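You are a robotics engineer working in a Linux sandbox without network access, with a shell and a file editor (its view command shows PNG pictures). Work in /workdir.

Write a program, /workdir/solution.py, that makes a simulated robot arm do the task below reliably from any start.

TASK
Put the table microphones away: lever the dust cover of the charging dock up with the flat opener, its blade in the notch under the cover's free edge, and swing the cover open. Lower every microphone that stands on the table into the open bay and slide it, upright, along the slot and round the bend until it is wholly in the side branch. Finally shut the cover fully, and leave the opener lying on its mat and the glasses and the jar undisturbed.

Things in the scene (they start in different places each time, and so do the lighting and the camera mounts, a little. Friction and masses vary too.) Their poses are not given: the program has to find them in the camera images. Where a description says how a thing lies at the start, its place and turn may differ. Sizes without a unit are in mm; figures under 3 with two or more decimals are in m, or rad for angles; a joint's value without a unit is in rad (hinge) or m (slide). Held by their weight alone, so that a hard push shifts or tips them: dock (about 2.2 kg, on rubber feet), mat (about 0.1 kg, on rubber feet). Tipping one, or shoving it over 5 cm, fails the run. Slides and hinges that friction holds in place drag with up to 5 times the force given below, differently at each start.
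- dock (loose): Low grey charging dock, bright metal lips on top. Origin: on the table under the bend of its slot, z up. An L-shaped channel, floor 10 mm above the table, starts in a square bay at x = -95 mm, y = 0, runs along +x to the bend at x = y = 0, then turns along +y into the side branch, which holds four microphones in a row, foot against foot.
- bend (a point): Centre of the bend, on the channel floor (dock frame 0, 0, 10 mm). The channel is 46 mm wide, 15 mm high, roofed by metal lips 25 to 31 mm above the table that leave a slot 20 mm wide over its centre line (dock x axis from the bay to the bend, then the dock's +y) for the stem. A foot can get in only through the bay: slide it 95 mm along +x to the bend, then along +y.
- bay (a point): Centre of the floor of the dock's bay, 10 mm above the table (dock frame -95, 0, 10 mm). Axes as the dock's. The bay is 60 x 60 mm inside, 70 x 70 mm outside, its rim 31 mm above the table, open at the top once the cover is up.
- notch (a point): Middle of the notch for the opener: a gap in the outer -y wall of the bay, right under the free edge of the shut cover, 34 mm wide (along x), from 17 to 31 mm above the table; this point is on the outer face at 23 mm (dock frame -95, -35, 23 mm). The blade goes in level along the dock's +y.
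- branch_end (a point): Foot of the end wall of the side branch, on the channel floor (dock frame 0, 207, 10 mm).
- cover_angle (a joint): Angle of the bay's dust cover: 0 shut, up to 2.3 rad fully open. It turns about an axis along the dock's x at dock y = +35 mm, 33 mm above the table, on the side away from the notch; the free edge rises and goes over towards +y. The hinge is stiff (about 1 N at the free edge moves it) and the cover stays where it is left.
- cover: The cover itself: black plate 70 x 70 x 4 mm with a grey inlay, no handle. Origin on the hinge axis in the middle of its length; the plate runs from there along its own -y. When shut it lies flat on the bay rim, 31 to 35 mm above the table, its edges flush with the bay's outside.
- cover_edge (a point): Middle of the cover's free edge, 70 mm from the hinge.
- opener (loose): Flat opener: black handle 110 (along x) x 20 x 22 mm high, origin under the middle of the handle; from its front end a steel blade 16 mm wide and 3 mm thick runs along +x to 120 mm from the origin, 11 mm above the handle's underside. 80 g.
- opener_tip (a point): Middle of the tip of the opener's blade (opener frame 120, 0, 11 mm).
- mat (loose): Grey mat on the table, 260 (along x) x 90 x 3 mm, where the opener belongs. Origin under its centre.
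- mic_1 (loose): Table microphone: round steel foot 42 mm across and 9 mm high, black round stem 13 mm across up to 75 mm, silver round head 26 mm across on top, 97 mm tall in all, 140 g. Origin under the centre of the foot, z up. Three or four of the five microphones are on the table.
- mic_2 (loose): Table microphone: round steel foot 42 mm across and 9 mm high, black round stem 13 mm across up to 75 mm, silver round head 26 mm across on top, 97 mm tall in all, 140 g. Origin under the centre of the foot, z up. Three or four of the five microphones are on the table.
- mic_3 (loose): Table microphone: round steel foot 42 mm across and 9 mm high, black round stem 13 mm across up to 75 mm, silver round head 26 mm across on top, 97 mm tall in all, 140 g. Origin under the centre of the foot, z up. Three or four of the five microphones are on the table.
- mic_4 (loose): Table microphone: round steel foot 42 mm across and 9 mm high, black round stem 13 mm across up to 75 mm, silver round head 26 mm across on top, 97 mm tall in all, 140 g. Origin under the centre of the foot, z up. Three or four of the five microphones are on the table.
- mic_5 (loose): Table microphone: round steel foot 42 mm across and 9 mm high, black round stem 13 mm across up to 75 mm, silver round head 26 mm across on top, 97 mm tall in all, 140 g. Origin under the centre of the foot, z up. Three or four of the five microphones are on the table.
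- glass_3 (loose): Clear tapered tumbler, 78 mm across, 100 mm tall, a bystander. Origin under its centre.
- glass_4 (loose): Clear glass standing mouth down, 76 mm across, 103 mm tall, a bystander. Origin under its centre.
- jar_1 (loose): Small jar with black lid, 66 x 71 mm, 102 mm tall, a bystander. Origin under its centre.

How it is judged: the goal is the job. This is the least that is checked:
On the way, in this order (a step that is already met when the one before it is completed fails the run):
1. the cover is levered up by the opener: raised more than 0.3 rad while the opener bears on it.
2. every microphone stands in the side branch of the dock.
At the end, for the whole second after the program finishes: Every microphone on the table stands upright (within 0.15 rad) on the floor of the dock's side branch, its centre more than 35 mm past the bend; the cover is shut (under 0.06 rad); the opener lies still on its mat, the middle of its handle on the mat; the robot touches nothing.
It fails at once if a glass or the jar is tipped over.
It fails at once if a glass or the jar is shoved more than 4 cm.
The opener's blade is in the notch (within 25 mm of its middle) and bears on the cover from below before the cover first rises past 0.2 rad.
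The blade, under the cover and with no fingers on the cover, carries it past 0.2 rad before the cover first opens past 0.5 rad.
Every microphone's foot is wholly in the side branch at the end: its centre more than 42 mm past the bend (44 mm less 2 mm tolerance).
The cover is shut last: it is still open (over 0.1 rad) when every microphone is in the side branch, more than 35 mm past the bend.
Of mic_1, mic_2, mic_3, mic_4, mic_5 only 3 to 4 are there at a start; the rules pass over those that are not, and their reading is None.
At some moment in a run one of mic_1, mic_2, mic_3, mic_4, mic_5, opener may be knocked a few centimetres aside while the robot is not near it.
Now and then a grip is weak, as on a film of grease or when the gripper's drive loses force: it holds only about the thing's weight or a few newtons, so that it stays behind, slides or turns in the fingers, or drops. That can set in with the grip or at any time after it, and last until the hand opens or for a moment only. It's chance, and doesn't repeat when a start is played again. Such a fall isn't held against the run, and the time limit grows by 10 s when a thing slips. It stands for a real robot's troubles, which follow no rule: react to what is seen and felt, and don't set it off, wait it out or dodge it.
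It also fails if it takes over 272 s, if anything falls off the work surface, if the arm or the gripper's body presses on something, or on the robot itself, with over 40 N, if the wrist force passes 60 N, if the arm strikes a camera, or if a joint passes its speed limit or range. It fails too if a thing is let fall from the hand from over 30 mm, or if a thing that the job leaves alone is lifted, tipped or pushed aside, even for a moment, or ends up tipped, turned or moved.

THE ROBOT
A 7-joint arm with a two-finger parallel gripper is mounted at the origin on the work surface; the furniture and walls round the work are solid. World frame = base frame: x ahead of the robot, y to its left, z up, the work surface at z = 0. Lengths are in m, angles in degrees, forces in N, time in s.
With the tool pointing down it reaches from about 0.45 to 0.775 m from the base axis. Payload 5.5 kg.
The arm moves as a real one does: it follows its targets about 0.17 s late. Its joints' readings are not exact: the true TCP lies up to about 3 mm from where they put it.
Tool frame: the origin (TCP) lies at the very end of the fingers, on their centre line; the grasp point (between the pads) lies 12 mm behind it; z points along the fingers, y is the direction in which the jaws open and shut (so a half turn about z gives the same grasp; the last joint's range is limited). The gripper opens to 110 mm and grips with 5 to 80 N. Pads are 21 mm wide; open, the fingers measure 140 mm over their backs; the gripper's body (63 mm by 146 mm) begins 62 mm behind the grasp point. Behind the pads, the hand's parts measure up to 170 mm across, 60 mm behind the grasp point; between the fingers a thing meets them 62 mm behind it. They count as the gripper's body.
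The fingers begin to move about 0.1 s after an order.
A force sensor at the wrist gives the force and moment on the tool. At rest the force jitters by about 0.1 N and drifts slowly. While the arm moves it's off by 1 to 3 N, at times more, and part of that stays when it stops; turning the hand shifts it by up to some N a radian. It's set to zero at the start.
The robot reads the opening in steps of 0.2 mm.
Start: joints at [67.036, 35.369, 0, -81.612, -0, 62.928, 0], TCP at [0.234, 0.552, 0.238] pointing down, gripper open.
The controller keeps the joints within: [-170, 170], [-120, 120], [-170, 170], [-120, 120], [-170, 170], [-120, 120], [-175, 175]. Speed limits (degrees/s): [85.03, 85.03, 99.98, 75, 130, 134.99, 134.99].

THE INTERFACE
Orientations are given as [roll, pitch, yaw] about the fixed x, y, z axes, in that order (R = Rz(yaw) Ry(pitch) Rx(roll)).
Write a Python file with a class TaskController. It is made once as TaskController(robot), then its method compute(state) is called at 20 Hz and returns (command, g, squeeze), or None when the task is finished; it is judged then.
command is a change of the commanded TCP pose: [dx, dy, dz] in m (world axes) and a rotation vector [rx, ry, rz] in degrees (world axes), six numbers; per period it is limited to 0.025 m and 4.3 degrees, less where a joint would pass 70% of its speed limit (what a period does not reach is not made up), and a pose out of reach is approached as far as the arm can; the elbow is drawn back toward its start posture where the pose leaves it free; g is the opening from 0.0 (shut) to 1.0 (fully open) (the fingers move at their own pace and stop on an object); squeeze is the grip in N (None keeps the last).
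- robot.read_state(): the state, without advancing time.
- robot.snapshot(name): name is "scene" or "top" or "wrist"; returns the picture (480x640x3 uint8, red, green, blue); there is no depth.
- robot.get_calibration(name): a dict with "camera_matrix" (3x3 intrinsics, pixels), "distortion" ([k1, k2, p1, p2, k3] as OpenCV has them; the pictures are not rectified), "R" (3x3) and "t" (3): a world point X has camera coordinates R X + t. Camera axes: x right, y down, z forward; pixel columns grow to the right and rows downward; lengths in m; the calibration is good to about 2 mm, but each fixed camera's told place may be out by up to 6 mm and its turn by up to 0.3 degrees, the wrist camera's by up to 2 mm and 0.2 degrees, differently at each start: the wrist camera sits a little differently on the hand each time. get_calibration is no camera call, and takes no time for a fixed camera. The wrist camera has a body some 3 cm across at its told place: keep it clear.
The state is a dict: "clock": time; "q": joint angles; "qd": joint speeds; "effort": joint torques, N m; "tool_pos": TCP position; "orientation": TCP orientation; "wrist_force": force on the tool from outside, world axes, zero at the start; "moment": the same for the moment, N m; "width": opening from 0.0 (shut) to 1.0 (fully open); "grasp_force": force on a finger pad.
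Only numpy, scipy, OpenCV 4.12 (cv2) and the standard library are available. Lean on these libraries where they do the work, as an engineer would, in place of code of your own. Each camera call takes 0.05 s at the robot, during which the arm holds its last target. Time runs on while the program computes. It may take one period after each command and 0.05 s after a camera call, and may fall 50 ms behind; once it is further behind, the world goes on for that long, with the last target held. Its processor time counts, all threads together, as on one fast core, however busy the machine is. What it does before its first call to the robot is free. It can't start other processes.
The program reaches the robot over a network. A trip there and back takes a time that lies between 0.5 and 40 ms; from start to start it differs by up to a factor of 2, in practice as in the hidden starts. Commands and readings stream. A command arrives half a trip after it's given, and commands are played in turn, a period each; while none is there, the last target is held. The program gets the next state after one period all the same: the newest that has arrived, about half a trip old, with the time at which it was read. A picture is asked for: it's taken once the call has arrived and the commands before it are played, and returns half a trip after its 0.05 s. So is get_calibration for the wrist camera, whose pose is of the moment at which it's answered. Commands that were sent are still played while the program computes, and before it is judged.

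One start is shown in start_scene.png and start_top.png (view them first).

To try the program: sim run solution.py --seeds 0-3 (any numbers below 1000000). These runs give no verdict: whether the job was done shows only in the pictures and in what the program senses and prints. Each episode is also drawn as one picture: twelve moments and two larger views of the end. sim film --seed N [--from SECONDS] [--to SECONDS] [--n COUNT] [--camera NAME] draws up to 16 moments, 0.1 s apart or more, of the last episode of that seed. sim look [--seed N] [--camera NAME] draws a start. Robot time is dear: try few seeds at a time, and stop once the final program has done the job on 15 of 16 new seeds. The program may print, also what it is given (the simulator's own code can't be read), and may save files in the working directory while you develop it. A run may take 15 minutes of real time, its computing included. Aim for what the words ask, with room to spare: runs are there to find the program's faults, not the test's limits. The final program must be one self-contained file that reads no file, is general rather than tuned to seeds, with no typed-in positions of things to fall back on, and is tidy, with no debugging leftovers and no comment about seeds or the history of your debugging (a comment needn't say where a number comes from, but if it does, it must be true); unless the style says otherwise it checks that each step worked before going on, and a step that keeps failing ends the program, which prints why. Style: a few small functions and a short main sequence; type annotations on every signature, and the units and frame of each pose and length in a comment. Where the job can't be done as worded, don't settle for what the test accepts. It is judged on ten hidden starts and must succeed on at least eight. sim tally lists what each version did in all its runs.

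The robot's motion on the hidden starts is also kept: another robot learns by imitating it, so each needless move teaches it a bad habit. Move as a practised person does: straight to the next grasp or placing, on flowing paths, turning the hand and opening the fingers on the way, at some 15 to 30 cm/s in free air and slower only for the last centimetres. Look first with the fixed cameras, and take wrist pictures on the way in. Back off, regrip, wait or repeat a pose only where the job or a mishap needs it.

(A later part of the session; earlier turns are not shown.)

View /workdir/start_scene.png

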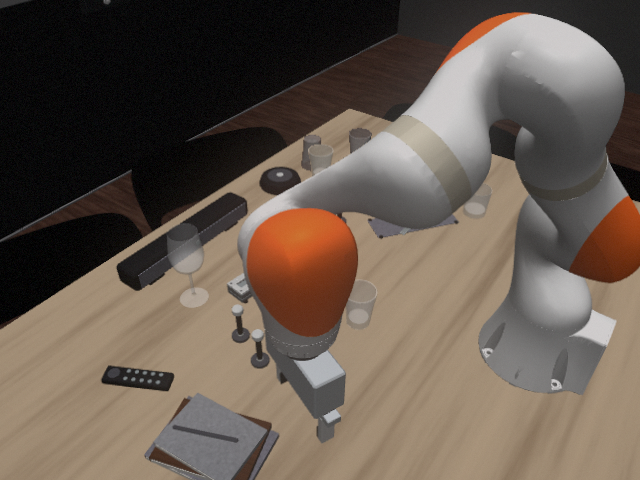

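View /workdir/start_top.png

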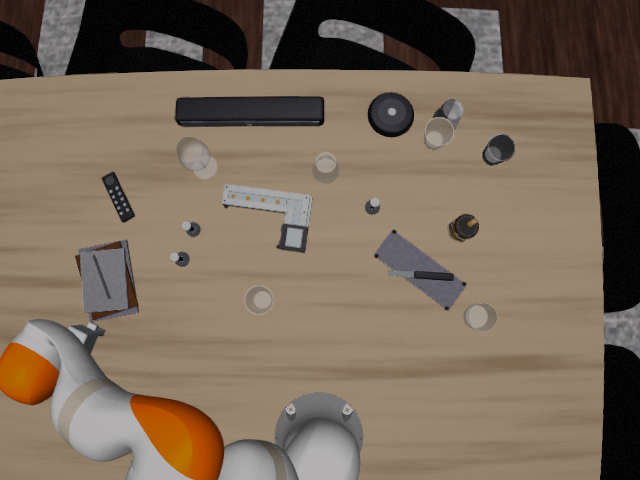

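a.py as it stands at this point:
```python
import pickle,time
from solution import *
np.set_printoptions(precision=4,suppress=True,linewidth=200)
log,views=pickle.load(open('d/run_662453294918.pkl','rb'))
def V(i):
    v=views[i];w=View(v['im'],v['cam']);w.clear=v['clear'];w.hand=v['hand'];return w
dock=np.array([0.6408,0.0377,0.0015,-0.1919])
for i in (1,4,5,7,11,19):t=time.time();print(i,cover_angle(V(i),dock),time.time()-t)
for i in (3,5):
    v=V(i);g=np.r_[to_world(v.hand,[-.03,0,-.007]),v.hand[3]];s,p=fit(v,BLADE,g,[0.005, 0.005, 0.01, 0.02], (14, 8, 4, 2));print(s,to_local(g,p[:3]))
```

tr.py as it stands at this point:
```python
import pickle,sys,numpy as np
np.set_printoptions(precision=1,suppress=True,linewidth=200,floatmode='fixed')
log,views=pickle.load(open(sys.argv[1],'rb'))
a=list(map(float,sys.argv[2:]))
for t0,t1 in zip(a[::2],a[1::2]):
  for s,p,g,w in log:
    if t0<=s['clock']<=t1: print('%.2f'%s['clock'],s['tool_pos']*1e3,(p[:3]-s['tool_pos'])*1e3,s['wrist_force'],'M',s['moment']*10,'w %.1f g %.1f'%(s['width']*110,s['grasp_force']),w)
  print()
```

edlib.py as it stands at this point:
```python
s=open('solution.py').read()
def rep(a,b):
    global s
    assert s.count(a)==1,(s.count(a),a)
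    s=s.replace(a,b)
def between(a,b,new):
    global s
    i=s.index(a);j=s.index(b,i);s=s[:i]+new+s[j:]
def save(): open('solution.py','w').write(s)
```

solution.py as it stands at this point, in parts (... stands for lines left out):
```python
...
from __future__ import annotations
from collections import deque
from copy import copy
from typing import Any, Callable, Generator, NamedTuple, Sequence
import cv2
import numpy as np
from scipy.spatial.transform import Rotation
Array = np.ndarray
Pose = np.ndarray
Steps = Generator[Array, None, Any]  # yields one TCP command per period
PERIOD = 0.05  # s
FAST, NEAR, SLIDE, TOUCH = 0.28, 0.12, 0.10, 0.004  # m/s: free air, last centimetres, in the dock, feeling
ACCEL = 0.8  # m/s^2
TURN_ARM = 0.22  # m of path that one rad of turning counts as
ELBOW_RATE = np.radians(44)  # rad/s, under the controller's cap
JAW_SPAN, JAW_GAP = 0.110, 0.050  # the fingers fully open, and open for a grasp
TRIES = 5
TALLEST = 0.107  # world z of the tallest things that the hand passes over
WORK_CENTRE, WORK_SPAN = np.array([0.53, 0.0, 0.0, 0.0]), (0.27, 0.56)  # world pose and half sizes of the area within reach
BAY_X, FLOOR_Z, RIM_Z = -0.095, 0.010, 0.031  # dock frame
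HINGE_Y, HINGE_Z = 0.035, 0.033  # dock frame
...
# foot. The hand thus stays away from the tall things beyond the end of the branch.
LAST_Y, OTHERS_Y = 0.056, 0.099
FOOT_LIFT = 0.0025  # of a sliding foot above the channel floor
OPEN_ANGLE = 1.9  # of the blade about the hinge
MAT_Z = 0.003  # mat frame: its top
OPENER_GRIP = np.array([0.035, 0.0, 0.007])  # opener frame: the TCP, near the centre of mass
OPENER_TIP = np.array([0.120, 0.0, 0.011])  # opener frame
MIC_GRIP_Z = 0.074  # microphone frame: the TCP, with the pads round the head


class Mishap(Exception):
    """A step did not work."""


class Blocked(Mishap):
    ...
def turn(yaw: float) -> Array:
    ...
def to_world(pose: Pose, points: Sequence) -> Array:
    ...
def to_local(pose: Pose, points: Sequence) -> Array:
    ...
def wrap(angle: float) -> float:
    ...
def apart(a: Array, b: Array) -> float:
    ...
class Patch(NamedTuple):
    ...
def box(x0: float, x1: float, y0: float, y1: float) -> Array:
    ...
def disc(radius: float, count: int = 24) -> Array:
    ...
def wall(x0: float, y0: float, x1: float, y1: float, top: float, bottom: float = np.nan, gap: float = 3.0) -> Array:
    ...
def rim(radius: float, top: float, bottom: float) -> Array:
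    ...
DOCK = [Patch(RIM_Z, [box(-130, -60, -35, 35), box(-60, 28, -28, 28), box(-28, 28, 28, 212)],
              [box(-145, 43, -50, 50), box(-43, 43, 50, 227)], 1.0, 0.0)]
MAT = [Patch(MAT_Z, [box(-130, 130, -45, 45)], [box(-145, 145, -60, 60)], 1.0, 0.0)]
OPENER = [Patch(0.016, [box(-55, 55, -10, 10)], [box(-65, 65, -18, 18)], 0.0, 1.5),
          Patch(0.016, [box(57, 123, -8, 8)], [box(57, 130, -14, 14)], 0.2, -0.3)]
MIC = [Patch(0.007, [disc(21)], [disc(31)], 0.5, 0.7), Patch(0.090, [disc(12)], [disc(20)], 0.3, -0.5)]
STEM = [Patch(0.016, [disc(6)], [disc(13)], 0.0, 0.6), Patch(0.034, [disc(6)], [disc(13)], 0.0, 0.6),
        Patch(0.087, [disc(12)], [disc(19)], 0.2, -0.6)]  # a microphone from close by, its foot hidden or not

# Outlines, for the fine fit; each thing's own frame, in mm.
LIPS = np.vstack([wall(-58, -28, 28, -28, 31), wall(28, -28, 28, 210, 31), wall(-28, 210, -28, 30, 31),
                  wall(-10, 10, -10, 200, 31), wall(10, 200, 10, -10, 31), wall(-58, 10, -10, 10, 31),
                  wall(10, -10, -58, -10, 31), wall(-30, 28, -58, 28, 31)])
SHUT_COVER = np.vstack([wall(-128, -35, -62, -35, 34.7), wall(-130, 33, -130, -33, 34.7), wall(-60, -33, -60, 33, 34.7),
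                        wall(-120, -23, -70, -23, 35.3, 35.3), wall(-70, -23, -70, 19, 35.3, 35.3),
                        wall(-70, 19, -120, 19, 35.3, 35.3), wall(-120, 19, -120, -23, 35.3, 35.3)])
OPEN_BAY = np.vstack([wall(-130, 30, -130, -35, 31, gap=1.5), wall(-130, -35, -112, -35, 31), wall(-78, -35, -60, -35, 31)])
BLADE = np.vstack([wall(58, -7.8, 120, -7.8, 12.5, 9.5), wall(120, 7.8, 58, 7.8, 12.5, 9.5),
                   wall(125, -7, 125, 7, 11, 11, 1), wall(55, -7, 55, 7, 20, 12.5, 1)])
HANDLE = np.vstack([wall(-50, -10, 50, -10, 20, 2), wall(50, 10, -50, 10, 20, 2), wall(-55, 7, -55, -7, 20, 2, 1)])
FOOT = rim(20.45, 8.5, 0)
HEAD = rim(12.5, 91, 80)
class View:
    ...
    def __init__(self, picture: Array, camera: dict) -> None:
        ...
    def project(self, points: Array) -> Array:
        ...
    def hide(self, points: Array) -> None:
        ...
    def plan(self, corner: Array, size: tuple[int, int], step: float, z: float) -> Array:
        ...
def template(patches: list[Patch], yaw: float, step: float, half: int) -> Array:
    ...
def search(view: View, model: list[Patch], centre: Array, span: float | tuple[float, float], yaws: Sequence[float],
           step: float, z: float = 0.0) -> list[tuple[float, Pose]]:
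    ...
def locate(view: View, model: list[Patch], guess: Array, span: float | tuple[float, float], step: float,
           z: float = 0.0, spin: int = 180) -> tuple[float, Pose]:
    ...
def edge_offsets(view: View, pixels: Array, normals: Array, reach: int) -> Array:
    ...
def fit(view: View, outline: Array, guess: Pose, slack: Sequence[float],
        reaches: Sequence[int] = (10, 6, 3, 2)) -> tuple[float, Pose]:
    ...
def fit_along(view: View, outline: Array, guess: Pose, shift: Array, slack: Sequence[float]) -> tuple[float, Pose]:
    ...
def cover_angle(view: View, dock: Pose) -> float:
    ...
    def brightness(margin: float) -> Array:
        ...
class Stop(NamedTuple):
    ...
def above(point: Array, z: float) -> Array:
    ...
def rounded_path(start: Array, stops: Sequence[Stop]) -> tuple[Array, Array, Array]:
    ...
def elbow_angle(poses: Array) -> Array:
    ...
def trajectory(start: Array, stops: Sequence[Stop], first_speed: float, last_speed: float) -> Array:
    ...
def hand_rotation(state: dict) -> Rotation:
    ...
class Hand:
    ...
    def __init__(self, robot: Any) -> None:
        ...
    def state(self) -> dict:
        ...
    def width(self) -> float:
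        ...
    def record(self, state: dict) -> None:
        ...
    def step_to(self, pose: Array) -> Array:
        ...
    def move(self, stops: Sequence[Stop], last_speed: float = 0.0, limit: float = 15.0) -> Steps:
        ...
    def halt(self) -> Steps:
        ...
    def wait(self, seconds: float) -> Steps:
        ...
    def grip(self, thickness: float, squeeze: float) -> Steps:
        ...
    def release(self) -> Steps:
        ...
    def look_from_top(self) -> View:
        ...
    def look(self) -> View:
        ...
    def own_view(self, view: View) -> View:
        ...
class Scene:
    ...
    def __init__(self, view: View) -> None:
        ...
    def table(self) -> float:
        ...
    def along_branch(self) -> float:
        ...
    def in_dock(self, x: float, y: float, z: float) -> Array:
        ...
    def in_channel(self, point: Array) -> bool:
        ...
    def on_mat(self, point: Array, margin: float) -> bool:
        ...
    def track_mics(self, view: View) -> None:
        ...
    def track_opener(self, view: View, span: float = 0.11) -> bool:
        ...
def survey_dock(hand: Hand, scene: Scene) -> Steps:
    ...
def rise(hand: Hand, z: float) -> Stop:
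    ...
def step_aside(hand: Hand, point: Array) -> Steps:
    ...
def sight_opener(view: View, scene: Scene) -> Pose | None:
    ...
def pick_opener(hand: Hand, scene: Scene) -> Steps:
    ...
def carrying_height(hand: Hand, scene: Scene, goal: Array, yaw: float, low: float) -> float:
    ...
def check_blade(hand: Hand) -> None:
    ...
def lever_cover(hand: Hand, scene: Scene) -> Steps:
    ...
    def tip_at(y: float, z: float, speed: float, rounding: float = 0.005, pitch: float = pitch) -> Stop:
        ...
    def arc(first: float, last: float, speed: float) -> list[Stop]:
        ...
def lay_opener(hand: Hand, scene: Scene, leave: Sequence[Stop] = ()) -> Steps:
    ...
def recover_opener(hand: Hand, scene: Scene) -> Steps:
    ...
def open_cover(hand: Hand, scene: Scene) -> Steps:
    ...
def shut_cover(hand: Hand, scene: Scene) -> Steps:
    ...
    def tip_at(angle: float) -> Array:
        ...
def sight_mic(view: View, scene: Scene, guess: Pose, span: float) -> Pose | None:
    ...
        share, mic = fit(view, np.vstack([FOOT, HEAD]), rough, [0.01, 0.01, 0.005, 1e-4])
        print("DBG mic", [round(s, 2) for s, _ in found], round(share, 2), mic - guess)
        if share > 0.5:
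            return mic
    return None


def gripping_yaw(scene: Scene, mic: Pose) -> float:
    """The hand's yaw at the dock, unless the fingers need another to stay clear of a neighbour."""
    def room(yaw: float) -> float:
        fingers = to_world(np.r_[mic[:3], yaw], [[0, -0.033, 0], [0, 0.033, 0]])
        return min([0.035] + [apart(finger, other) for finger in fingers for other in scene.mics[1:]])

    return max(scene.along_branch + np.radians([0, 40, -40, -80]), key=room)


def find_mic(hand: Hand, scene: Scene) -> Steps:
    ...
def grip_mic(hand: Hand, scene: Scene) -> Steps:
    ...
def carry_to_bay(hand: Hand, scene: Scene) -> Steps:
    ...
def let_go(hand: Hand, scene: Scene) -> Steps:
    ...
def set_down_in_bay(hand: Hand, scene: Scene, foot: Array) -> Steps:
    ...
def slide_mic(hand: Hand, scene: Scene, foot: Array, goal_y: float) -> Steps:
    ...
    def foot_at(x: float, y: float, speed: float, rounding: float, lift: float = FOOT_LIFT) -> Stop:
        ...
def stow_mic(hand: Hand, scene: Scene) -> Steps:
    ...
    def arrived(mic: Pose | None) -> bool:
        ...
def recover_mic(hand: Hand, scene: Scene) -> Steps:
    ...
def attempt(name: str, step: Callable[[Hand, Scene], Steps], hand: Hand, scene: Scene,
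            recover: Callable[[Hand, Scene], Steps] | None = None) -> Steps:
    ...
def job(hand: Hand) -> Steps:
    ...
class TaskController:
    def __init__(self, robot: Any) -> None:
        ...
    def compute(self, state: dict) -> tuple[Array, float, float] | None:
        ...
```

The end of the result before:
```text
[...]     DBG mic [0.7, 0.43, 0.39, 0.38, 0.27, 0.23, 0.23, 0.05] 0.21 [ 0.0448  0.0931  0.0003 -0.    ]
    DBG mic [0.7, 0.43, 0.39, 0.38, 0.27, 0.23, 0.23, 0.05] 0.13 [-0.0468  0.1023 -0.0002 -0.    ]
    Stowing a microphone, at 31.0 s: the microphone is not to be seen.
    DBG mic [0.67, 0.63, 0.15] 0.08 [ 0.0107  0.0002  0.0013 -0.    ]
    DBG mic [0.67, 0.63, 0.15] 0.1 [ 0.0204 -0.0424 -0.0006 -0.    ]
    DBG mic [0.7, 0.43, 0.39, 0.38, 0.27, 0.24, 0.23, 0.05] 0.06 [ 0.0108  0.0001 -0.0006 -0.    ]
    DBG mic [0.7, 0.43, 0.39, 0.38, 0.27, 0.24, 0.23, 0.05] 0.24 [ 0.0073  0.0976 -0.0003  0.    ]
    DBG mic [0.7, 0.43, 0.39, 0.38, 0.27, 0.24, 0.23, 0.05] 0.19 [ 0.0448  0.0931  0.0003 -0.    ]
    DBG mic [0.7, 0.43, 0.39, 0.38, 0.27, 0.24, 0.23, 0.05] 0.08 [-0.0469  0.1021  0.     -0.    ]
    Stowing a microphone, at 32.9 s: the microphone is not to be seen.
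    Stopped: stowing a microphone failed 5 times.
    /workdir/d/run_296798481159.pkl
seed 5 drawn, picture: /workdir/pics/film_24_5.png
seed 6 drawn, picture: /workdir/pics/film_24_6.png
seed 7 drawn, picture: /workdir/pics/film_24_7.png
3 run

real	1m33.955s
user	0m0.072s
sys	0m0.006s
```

```bash
cd /workdir; cat > a.py <<'E'
import pickle,cv2,numpy as np
R=[]
for f,t in (('280197391516',25.5),('283478427288',23.5),('296798481159',25)):
    log,views=pickle.load(open(f'd/run_{f}.pkl','rb'))
    R.append(np.hstack([v['im'][...,::-1] for v in [views[4]]+[v for v in views if v['t']>t][:2]]))
cv2.imwrite('m.png',np.vstack(R))
E
python3 a.py; sim film --seed 6 --from 22.9 --to 24.4 --n 16; python3 tr.py d/run_283478427288.pkl 22.9 23.7
```

View /workdir/m.png

```text
picture: /workdir/pics/part_0_6.png
22.90 [ 562.5 -155.5  193.1] [-28.3  42.9  -0.1] [-1.1  1.4 -1.5] M [-0.0  0.4  0.2] w 24.6 g 30.0 attempt/stow_mic/carry_to_bay/move
22.95 [ 555.0 -143.8  193.1] [-28.3  43.0  -0.1] [-1.6  0.9 -2.6] M [0.0 0.2 0.2] w 24.6 g 30.0 attempt/stow_mic/carry_to_bay/move
23.00 [ 547.5 -132.1  193.1] [-28.3  43.0  -0.1] [-0.6  1.4 -0.7] M [0.0 0.4 0.2] w 24.6 g 30.0 attempt/stow_mic/carry_to_bay/move
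23.05 [ 540.0 -120.3  193.1] [-28.3  43.0  -0.1] [-2.2  0.3 -1.0] M [0.1 0.4 0.3] w 24.6 g 30.0 attempt/stow_mic/carry_to_bay/move
23.10 [ 532.5 -108.6  193.1] [-28.3  42.9  -0.1] [-2.0  0.1  0.3] M [-0.0  0.4  0.2] w 27.6 g 0.0 attempt/stow_mic/carry_to_bay/move
23.15 [525.0 -96.9 193.1] [-27.8  42.0  -0.1] [-2.4 -0.1 -0.5] M [0.1 0.4 0.2] w 32.5 g 0.0 attempt/stow_mic/carry_to_bay/move
23.20 [517.5 -85.2 193.1] [-26.1  39.4  -1.5] [-1.8 -0.2  0.2] M [0.3 0.6 0.3] w 34.4 g 0.0 attempt/stow_mic/carry_to_bay/move
23.25 [510.2 -73.7 193.1] [-23.2  34.9  -5.0] [-1.6  1.0 -0.0] M [0.5 0.8 0.4] w 31.8 g 0.0 attempt/stow_mic/carry_to_bay/move
23.30 [503.3 -62.9 192.7] [-19.6  29.3 -10.2] [-2.5  2.4  0.7] M [0.8 0.8 0.2] w 18.2 g 0.0 attempt/stow_mic/carry_to_bay/move
23.35 [497.1 -53.4 191.4] [-15.6  23.2 -16.6] [-3.0  2.1  1.8] M [1.1 1.1 0.3] w 6.3 g 0.0 attempt/stow_mic/carry_to_bay/move
23.40 [492.0 -45.5 188.6] [-10.5  15.2 -13.8] [-3.1  2.1  1.9] M [1.2 1.1 0.3] w 2.3 g 0.0 attempt/stow_mic/carry_to_bay/move/halt/wait
23.45 [487.9 -39.3 184.3] [-6.4  9.0 -9.5] [-2.9  2.5 -0.7] M [1.4 1.1 0.2] w 0.7 g 0.0 attempt/stow_mic/carry_to_bay/move/halt/wait
23.50 [484.9 -35.1 180.2] [-3.4  4.8 -5.4] [-3.3  2.4 -1.7] M [1.1 1.3 0.4] w 0.5 g 0.0 attempt/stow_mic/carry_to_bay/move/halt/wait
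23.55 [483.2 -32.8 177.7] [-1.7  2.5 -2.9] [-2.3  1.4 -0.5] M [0.8 0.9 0.2] w 0.5 g 0.0 attempt/stow_mic/carry_to_bay/move/halt/wait
23.60 [482.4 -31.5 176.3] [-0.9  1.3 -1.5] [-1.6  0.8  0.1] M [0.6 0.7 0.3] w 0.5 g 0.0 attempt/recover_mic/let_go/release/wait
23.65 [482.0 -30.9 175.6] [-0.5  0.6 -0.8] [-1.3  0.4  0.1] M [0.3 0.5 0.2] w 0.5 g 0.0 attempt/recover_mic/let_go/release/wait
23.70 [481.7 -30.6 175.2] [-0.2  0.3 -0.4] [-1.6  0.3  0.2] M [0.2 0.5 0.3] w 0.5 g 0.0 attempt/recover_mic/let_go/release/wait
```

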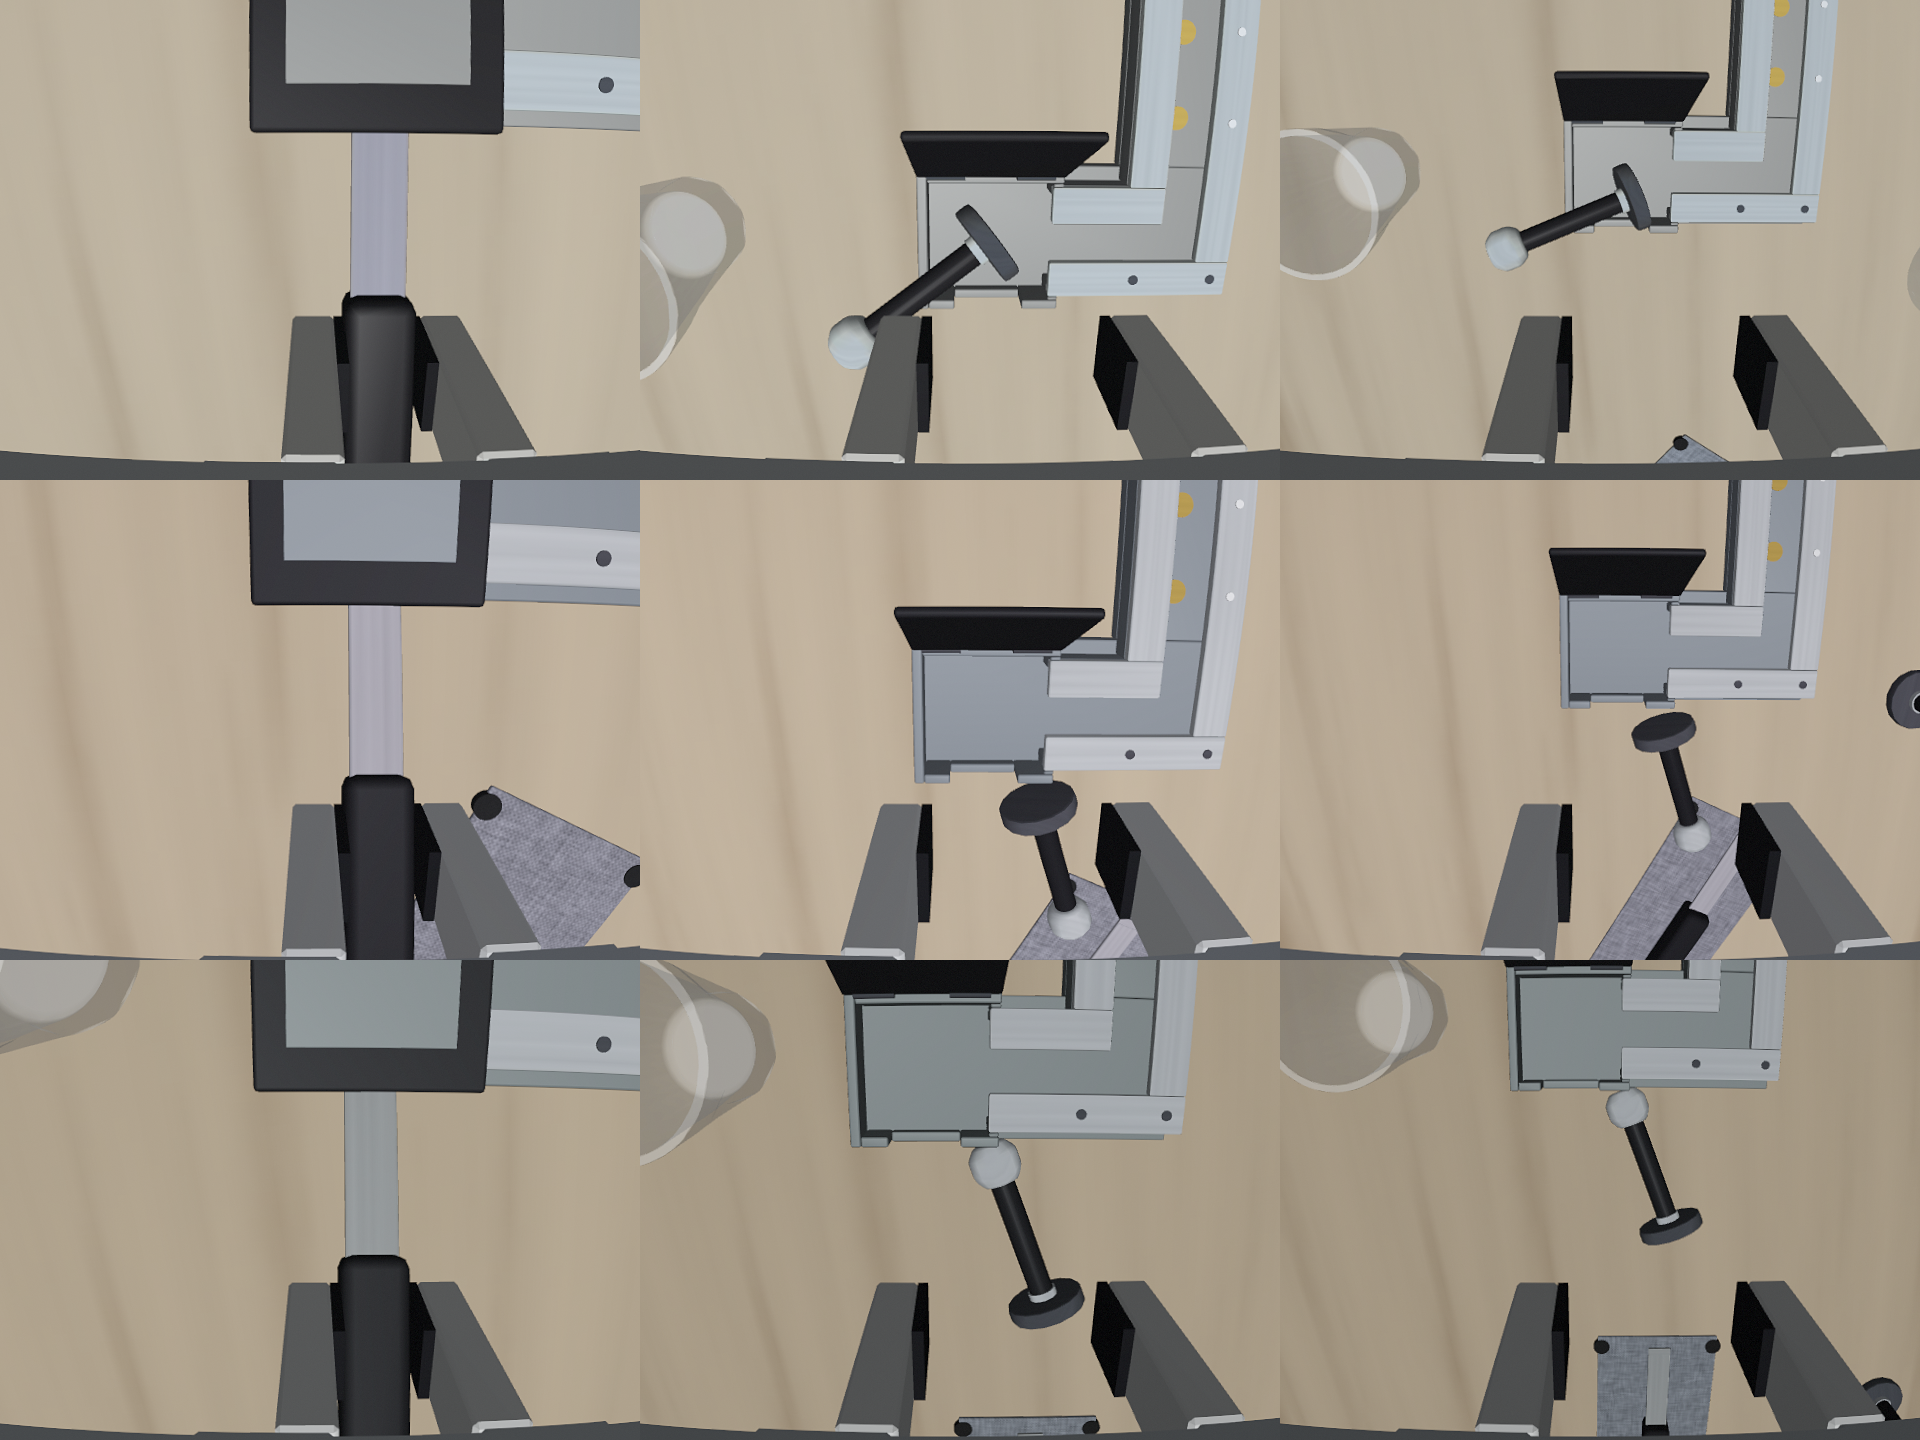

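```bash
cd /workdir; cat > ed.py <<'E'
from edlib import *
rep('''
# Outlines, for''','''FALLEN = [Patch(0.017, [box(15, 70, -6, 6)], [box(15, 70, -14, 14)], 0.0, 0.7),  # origin under the head, x to the foot
          Patch(0.017, [box(75, 85, -19, 19)], [box(68, 96, -27, 27)], 0.2, 0.4),
          Patch(0.017, [disc(11)], [disc(19)], 0.4, -0.4)]

# Outlines, for''')
rep("MIC_GRIP_Z = 0.074  # microphone frame: the TCP, with the pads round the head","MIC_GRIP_Z, HEAD_Z = 0.074, 0.085  # microphone frame: the TCP, with the pads round the head, and the head's centre")
rep('''def gripping_yaw''','''def sight_fallen(view: View, scene: Scene, guess: Array, span: float, yaws: Sequence[float]) -> Pose | None:
    """A fallen microphone in a wrist picture, flat or propped up: the centre of its head, and the yaw towards its foot."""
    best, head = 0.55, None
    for z in (0.0, 0.015, 0.03):
        for score, rough in search(view, FALLEN, guess, span, yaws, 0.003, scene.table + z)[:2]:
            share, pose = fit_along(view, HEAD, rough + [0, 0, 0.013 - HEAD_Z, 0], turn(rough[3]) @ [0.005, 0, 0], [0.01, 0.01, 0.008, 1e-4])
            print("DBG fallen", z, round(score, 2), round(share, 2), pose + [0, 0, HEAD_Z, 0])
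            if score > 0.45 and share > best and pose[2] + HEAD_Z < scene.table + 0.065:
                best, head = share, pose + [0, 0, HEAD_Z, 0]
    return head


def gripping_yaw''')
save()
E
python3 ed.py; cat > a.py <<'E'
import pickle,time
from solution import *
np.set_printoptions(precision=4,suppress=True,linewidth=200)
def V(v):
    w=View(v['im'],v['cam']);w.clear=v['clear'];return w
for f,t in (('280197391516',25.5),('283478427288',23.5),('296798481159',25)):
    log,views=pickle.load(open(f'd/run_{f}.pkl','rb'));sc=Scene(V(views[0]))
    for v in [v for v in views if v['t']>t][1:3]:
        p=[l[0]['tool_pos'] for l in log if l[0]['clock']<=v['t']][-1];t0=time.time()
        print(f,p,sight_fallen(V(v),sc,p,.11,np.radians(np.arange(0,360,12))),time.time()-t0)
E
python3 a.py
```

```text
DBG scene 0.8498411774635315 0.9206827282905579 0.9270411729812622 [1.11, 1.07, 1.04, 0.65]
DBG fallen 0.0 0.86 0.68 [0.4069 0.0495 0.0198 0.4189]
DBG fallen 0.0 0.62 0.32 [0.4976 0.0689 0.0192 3.351 ]
DBG fallen 0.015 0.93 0.75 [0.4098 0.0528 0.032  0.4189]
DBG fallen 0.015 0.62 0.27 [0.4981 0.0786 0.0331 3.351 ]
DBG fallen 0.03 1.03 0.73 [0.4114 0.0549 0.0384 0.4189]
DBG fallen 0.03 0.6 0.28 [0.4971 0.0829 0.0466 3.351 ]
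280197391516 [0.4818 0.0715 0.2016] [0.4098 0.0528 0.032  0.4189] 1.3869209289550781
DBG fallen 0.0 0.78 0.61 [0.4063 0.0486 0.0251 0.4189]
DBG fallen 0.0 0.61 0.25 [ 0.4708  0.1375  0.0314 -0.    ]
DBG fallen 0.015 0.82 0.77 [0.4097 0.053  0.0361 0.2094]
DBG fallen 0.015 0.58 0.22 [0.4939 0.0779 0.0388 3.351 ]
DBG fallen 0.03 0.94 0.7 [0.4108 0.0545 0.0396 0.4189]
DBG fallen 0.03 0.6 0.27 [0.553  0.1387 0.0429 3.1416]
280197391516 [0.4823 0.0785 0.1335] [0.4097 0.053  0.0361 0.2094] 1.5490012168884277
DBG scene 0.8531769514083862 0.8985632658004761 0.9051676392555237 [0.98, 0.97, 0.95, 0.94]
DBG fallen 0.0 0.98 0.62 [ 0.5292 -0.1632  0.012   1.885 ]
DBG fallen 0.0 0.65 0.28 [ 0.5052 -0.0783  0.0094  5.0265]
DBG fallen 0.015 1.11 0.63 [ 0.5279 -0.1593  0.0183  1.885 ]
DBG fallen 0.015 0.61 0.25 [ 0.5041 -0.0776  0.0307  5.0265]
DBG fallen 0.03 1.06 0.5 [ 0.5247 -0.1499  0.0331  1.885 ]
DBG fallen 0.03 0.57 0.37 [ 0.5182 -0.0503  0.0407  4.6077]
283478427288 [ 0.4806 -0.0501  0.2017] [ 0.5279 -0.1593  0.0183  1.885 ] 1.5879395008087158
DBG fallen 0.0 0.63 0.33 [ 0.5059 -0.0821  0.0076  5.0265]
DBG fallen 0.0 0.59 0.28 [ 0.4714  0.0179  0.0131 -0.    ]
DBG fallen 0.015 0.99 0.67 [ 0.5253 -0.1497  0.0285  1.885 ]
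DBG fallen 0.015 0.62 0.35 [ 0.5113 -0.0775  0.0276  4.8171]
DBG fallen 0.03 1.07 0.52 [ 0.5241 -0.1434  0.036   1.885 ]
DBG fallen 0.03 0.63 0.23 [0.5569 0.0213 0.045  3.1416]
283478427288 [ 0.4808 -0.0415  0.1329] [ 0.5253 -0.1497  0.0285  1.885 ] 1.509622573852539
DBG scene 0.8635219931602478 0.9135518074035645 0.9021523594856262 [1.1, 1.09, 1.09, 1.06]
DBG fallen 0.0 1.24 0.73 [0.5091 0.0724 0.0067 5.0265]
DBG fallen 0.0 0.69 0.3 [ 0.5356 -0.0049  0.0108  1.885 ]
DBG fallen 0.015 1.24 0.6 [0.5093 0.0764 0.0219 5.0265]
DBG fallen 0.015 0.66 0.25 [0.5337 0.0008 0.0251 1.885 ]
DBG fallen 0.03 1.13 0.68 [0.5089 0.0765 0.0318 5.0265]
DBG fallen 0.03 0.59 0.28 [0.533  0.0086 0.0415 1.885 ]
296798481159 [0.5022 0.039  0.2016] [0.5091 0.0724 0.0067 5.0265] 1.4498484134674072
DBG fallen 0.0 1.15 0.75 [0.5091 0.0738 0.0092 5.0265]
DBG fallen 0.0 0.66 0.37 [ 0.5364 -0.0098  0.0097  1.885 ]
DBG fallen 0.015 1.14 0.75 [0.509  0.0742 0.0111 5.0265]
DBG fallen 0.015 0.62 0.25 [ 0.5352 -0.004   0.02    1.885 ]
DBG fallen 0.03 1.07 0.67 [0.5091 0.0764 0.0235 5.0265]
DBG fallen 0.03 0.57 0.36 [0.5365 0.0044 0.0432 1.885 ]
296798481159 [0.5028 0.0461 0.1335] [0.5091 0.0738 0.0092 5.0265] 1.5386841297149658
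```

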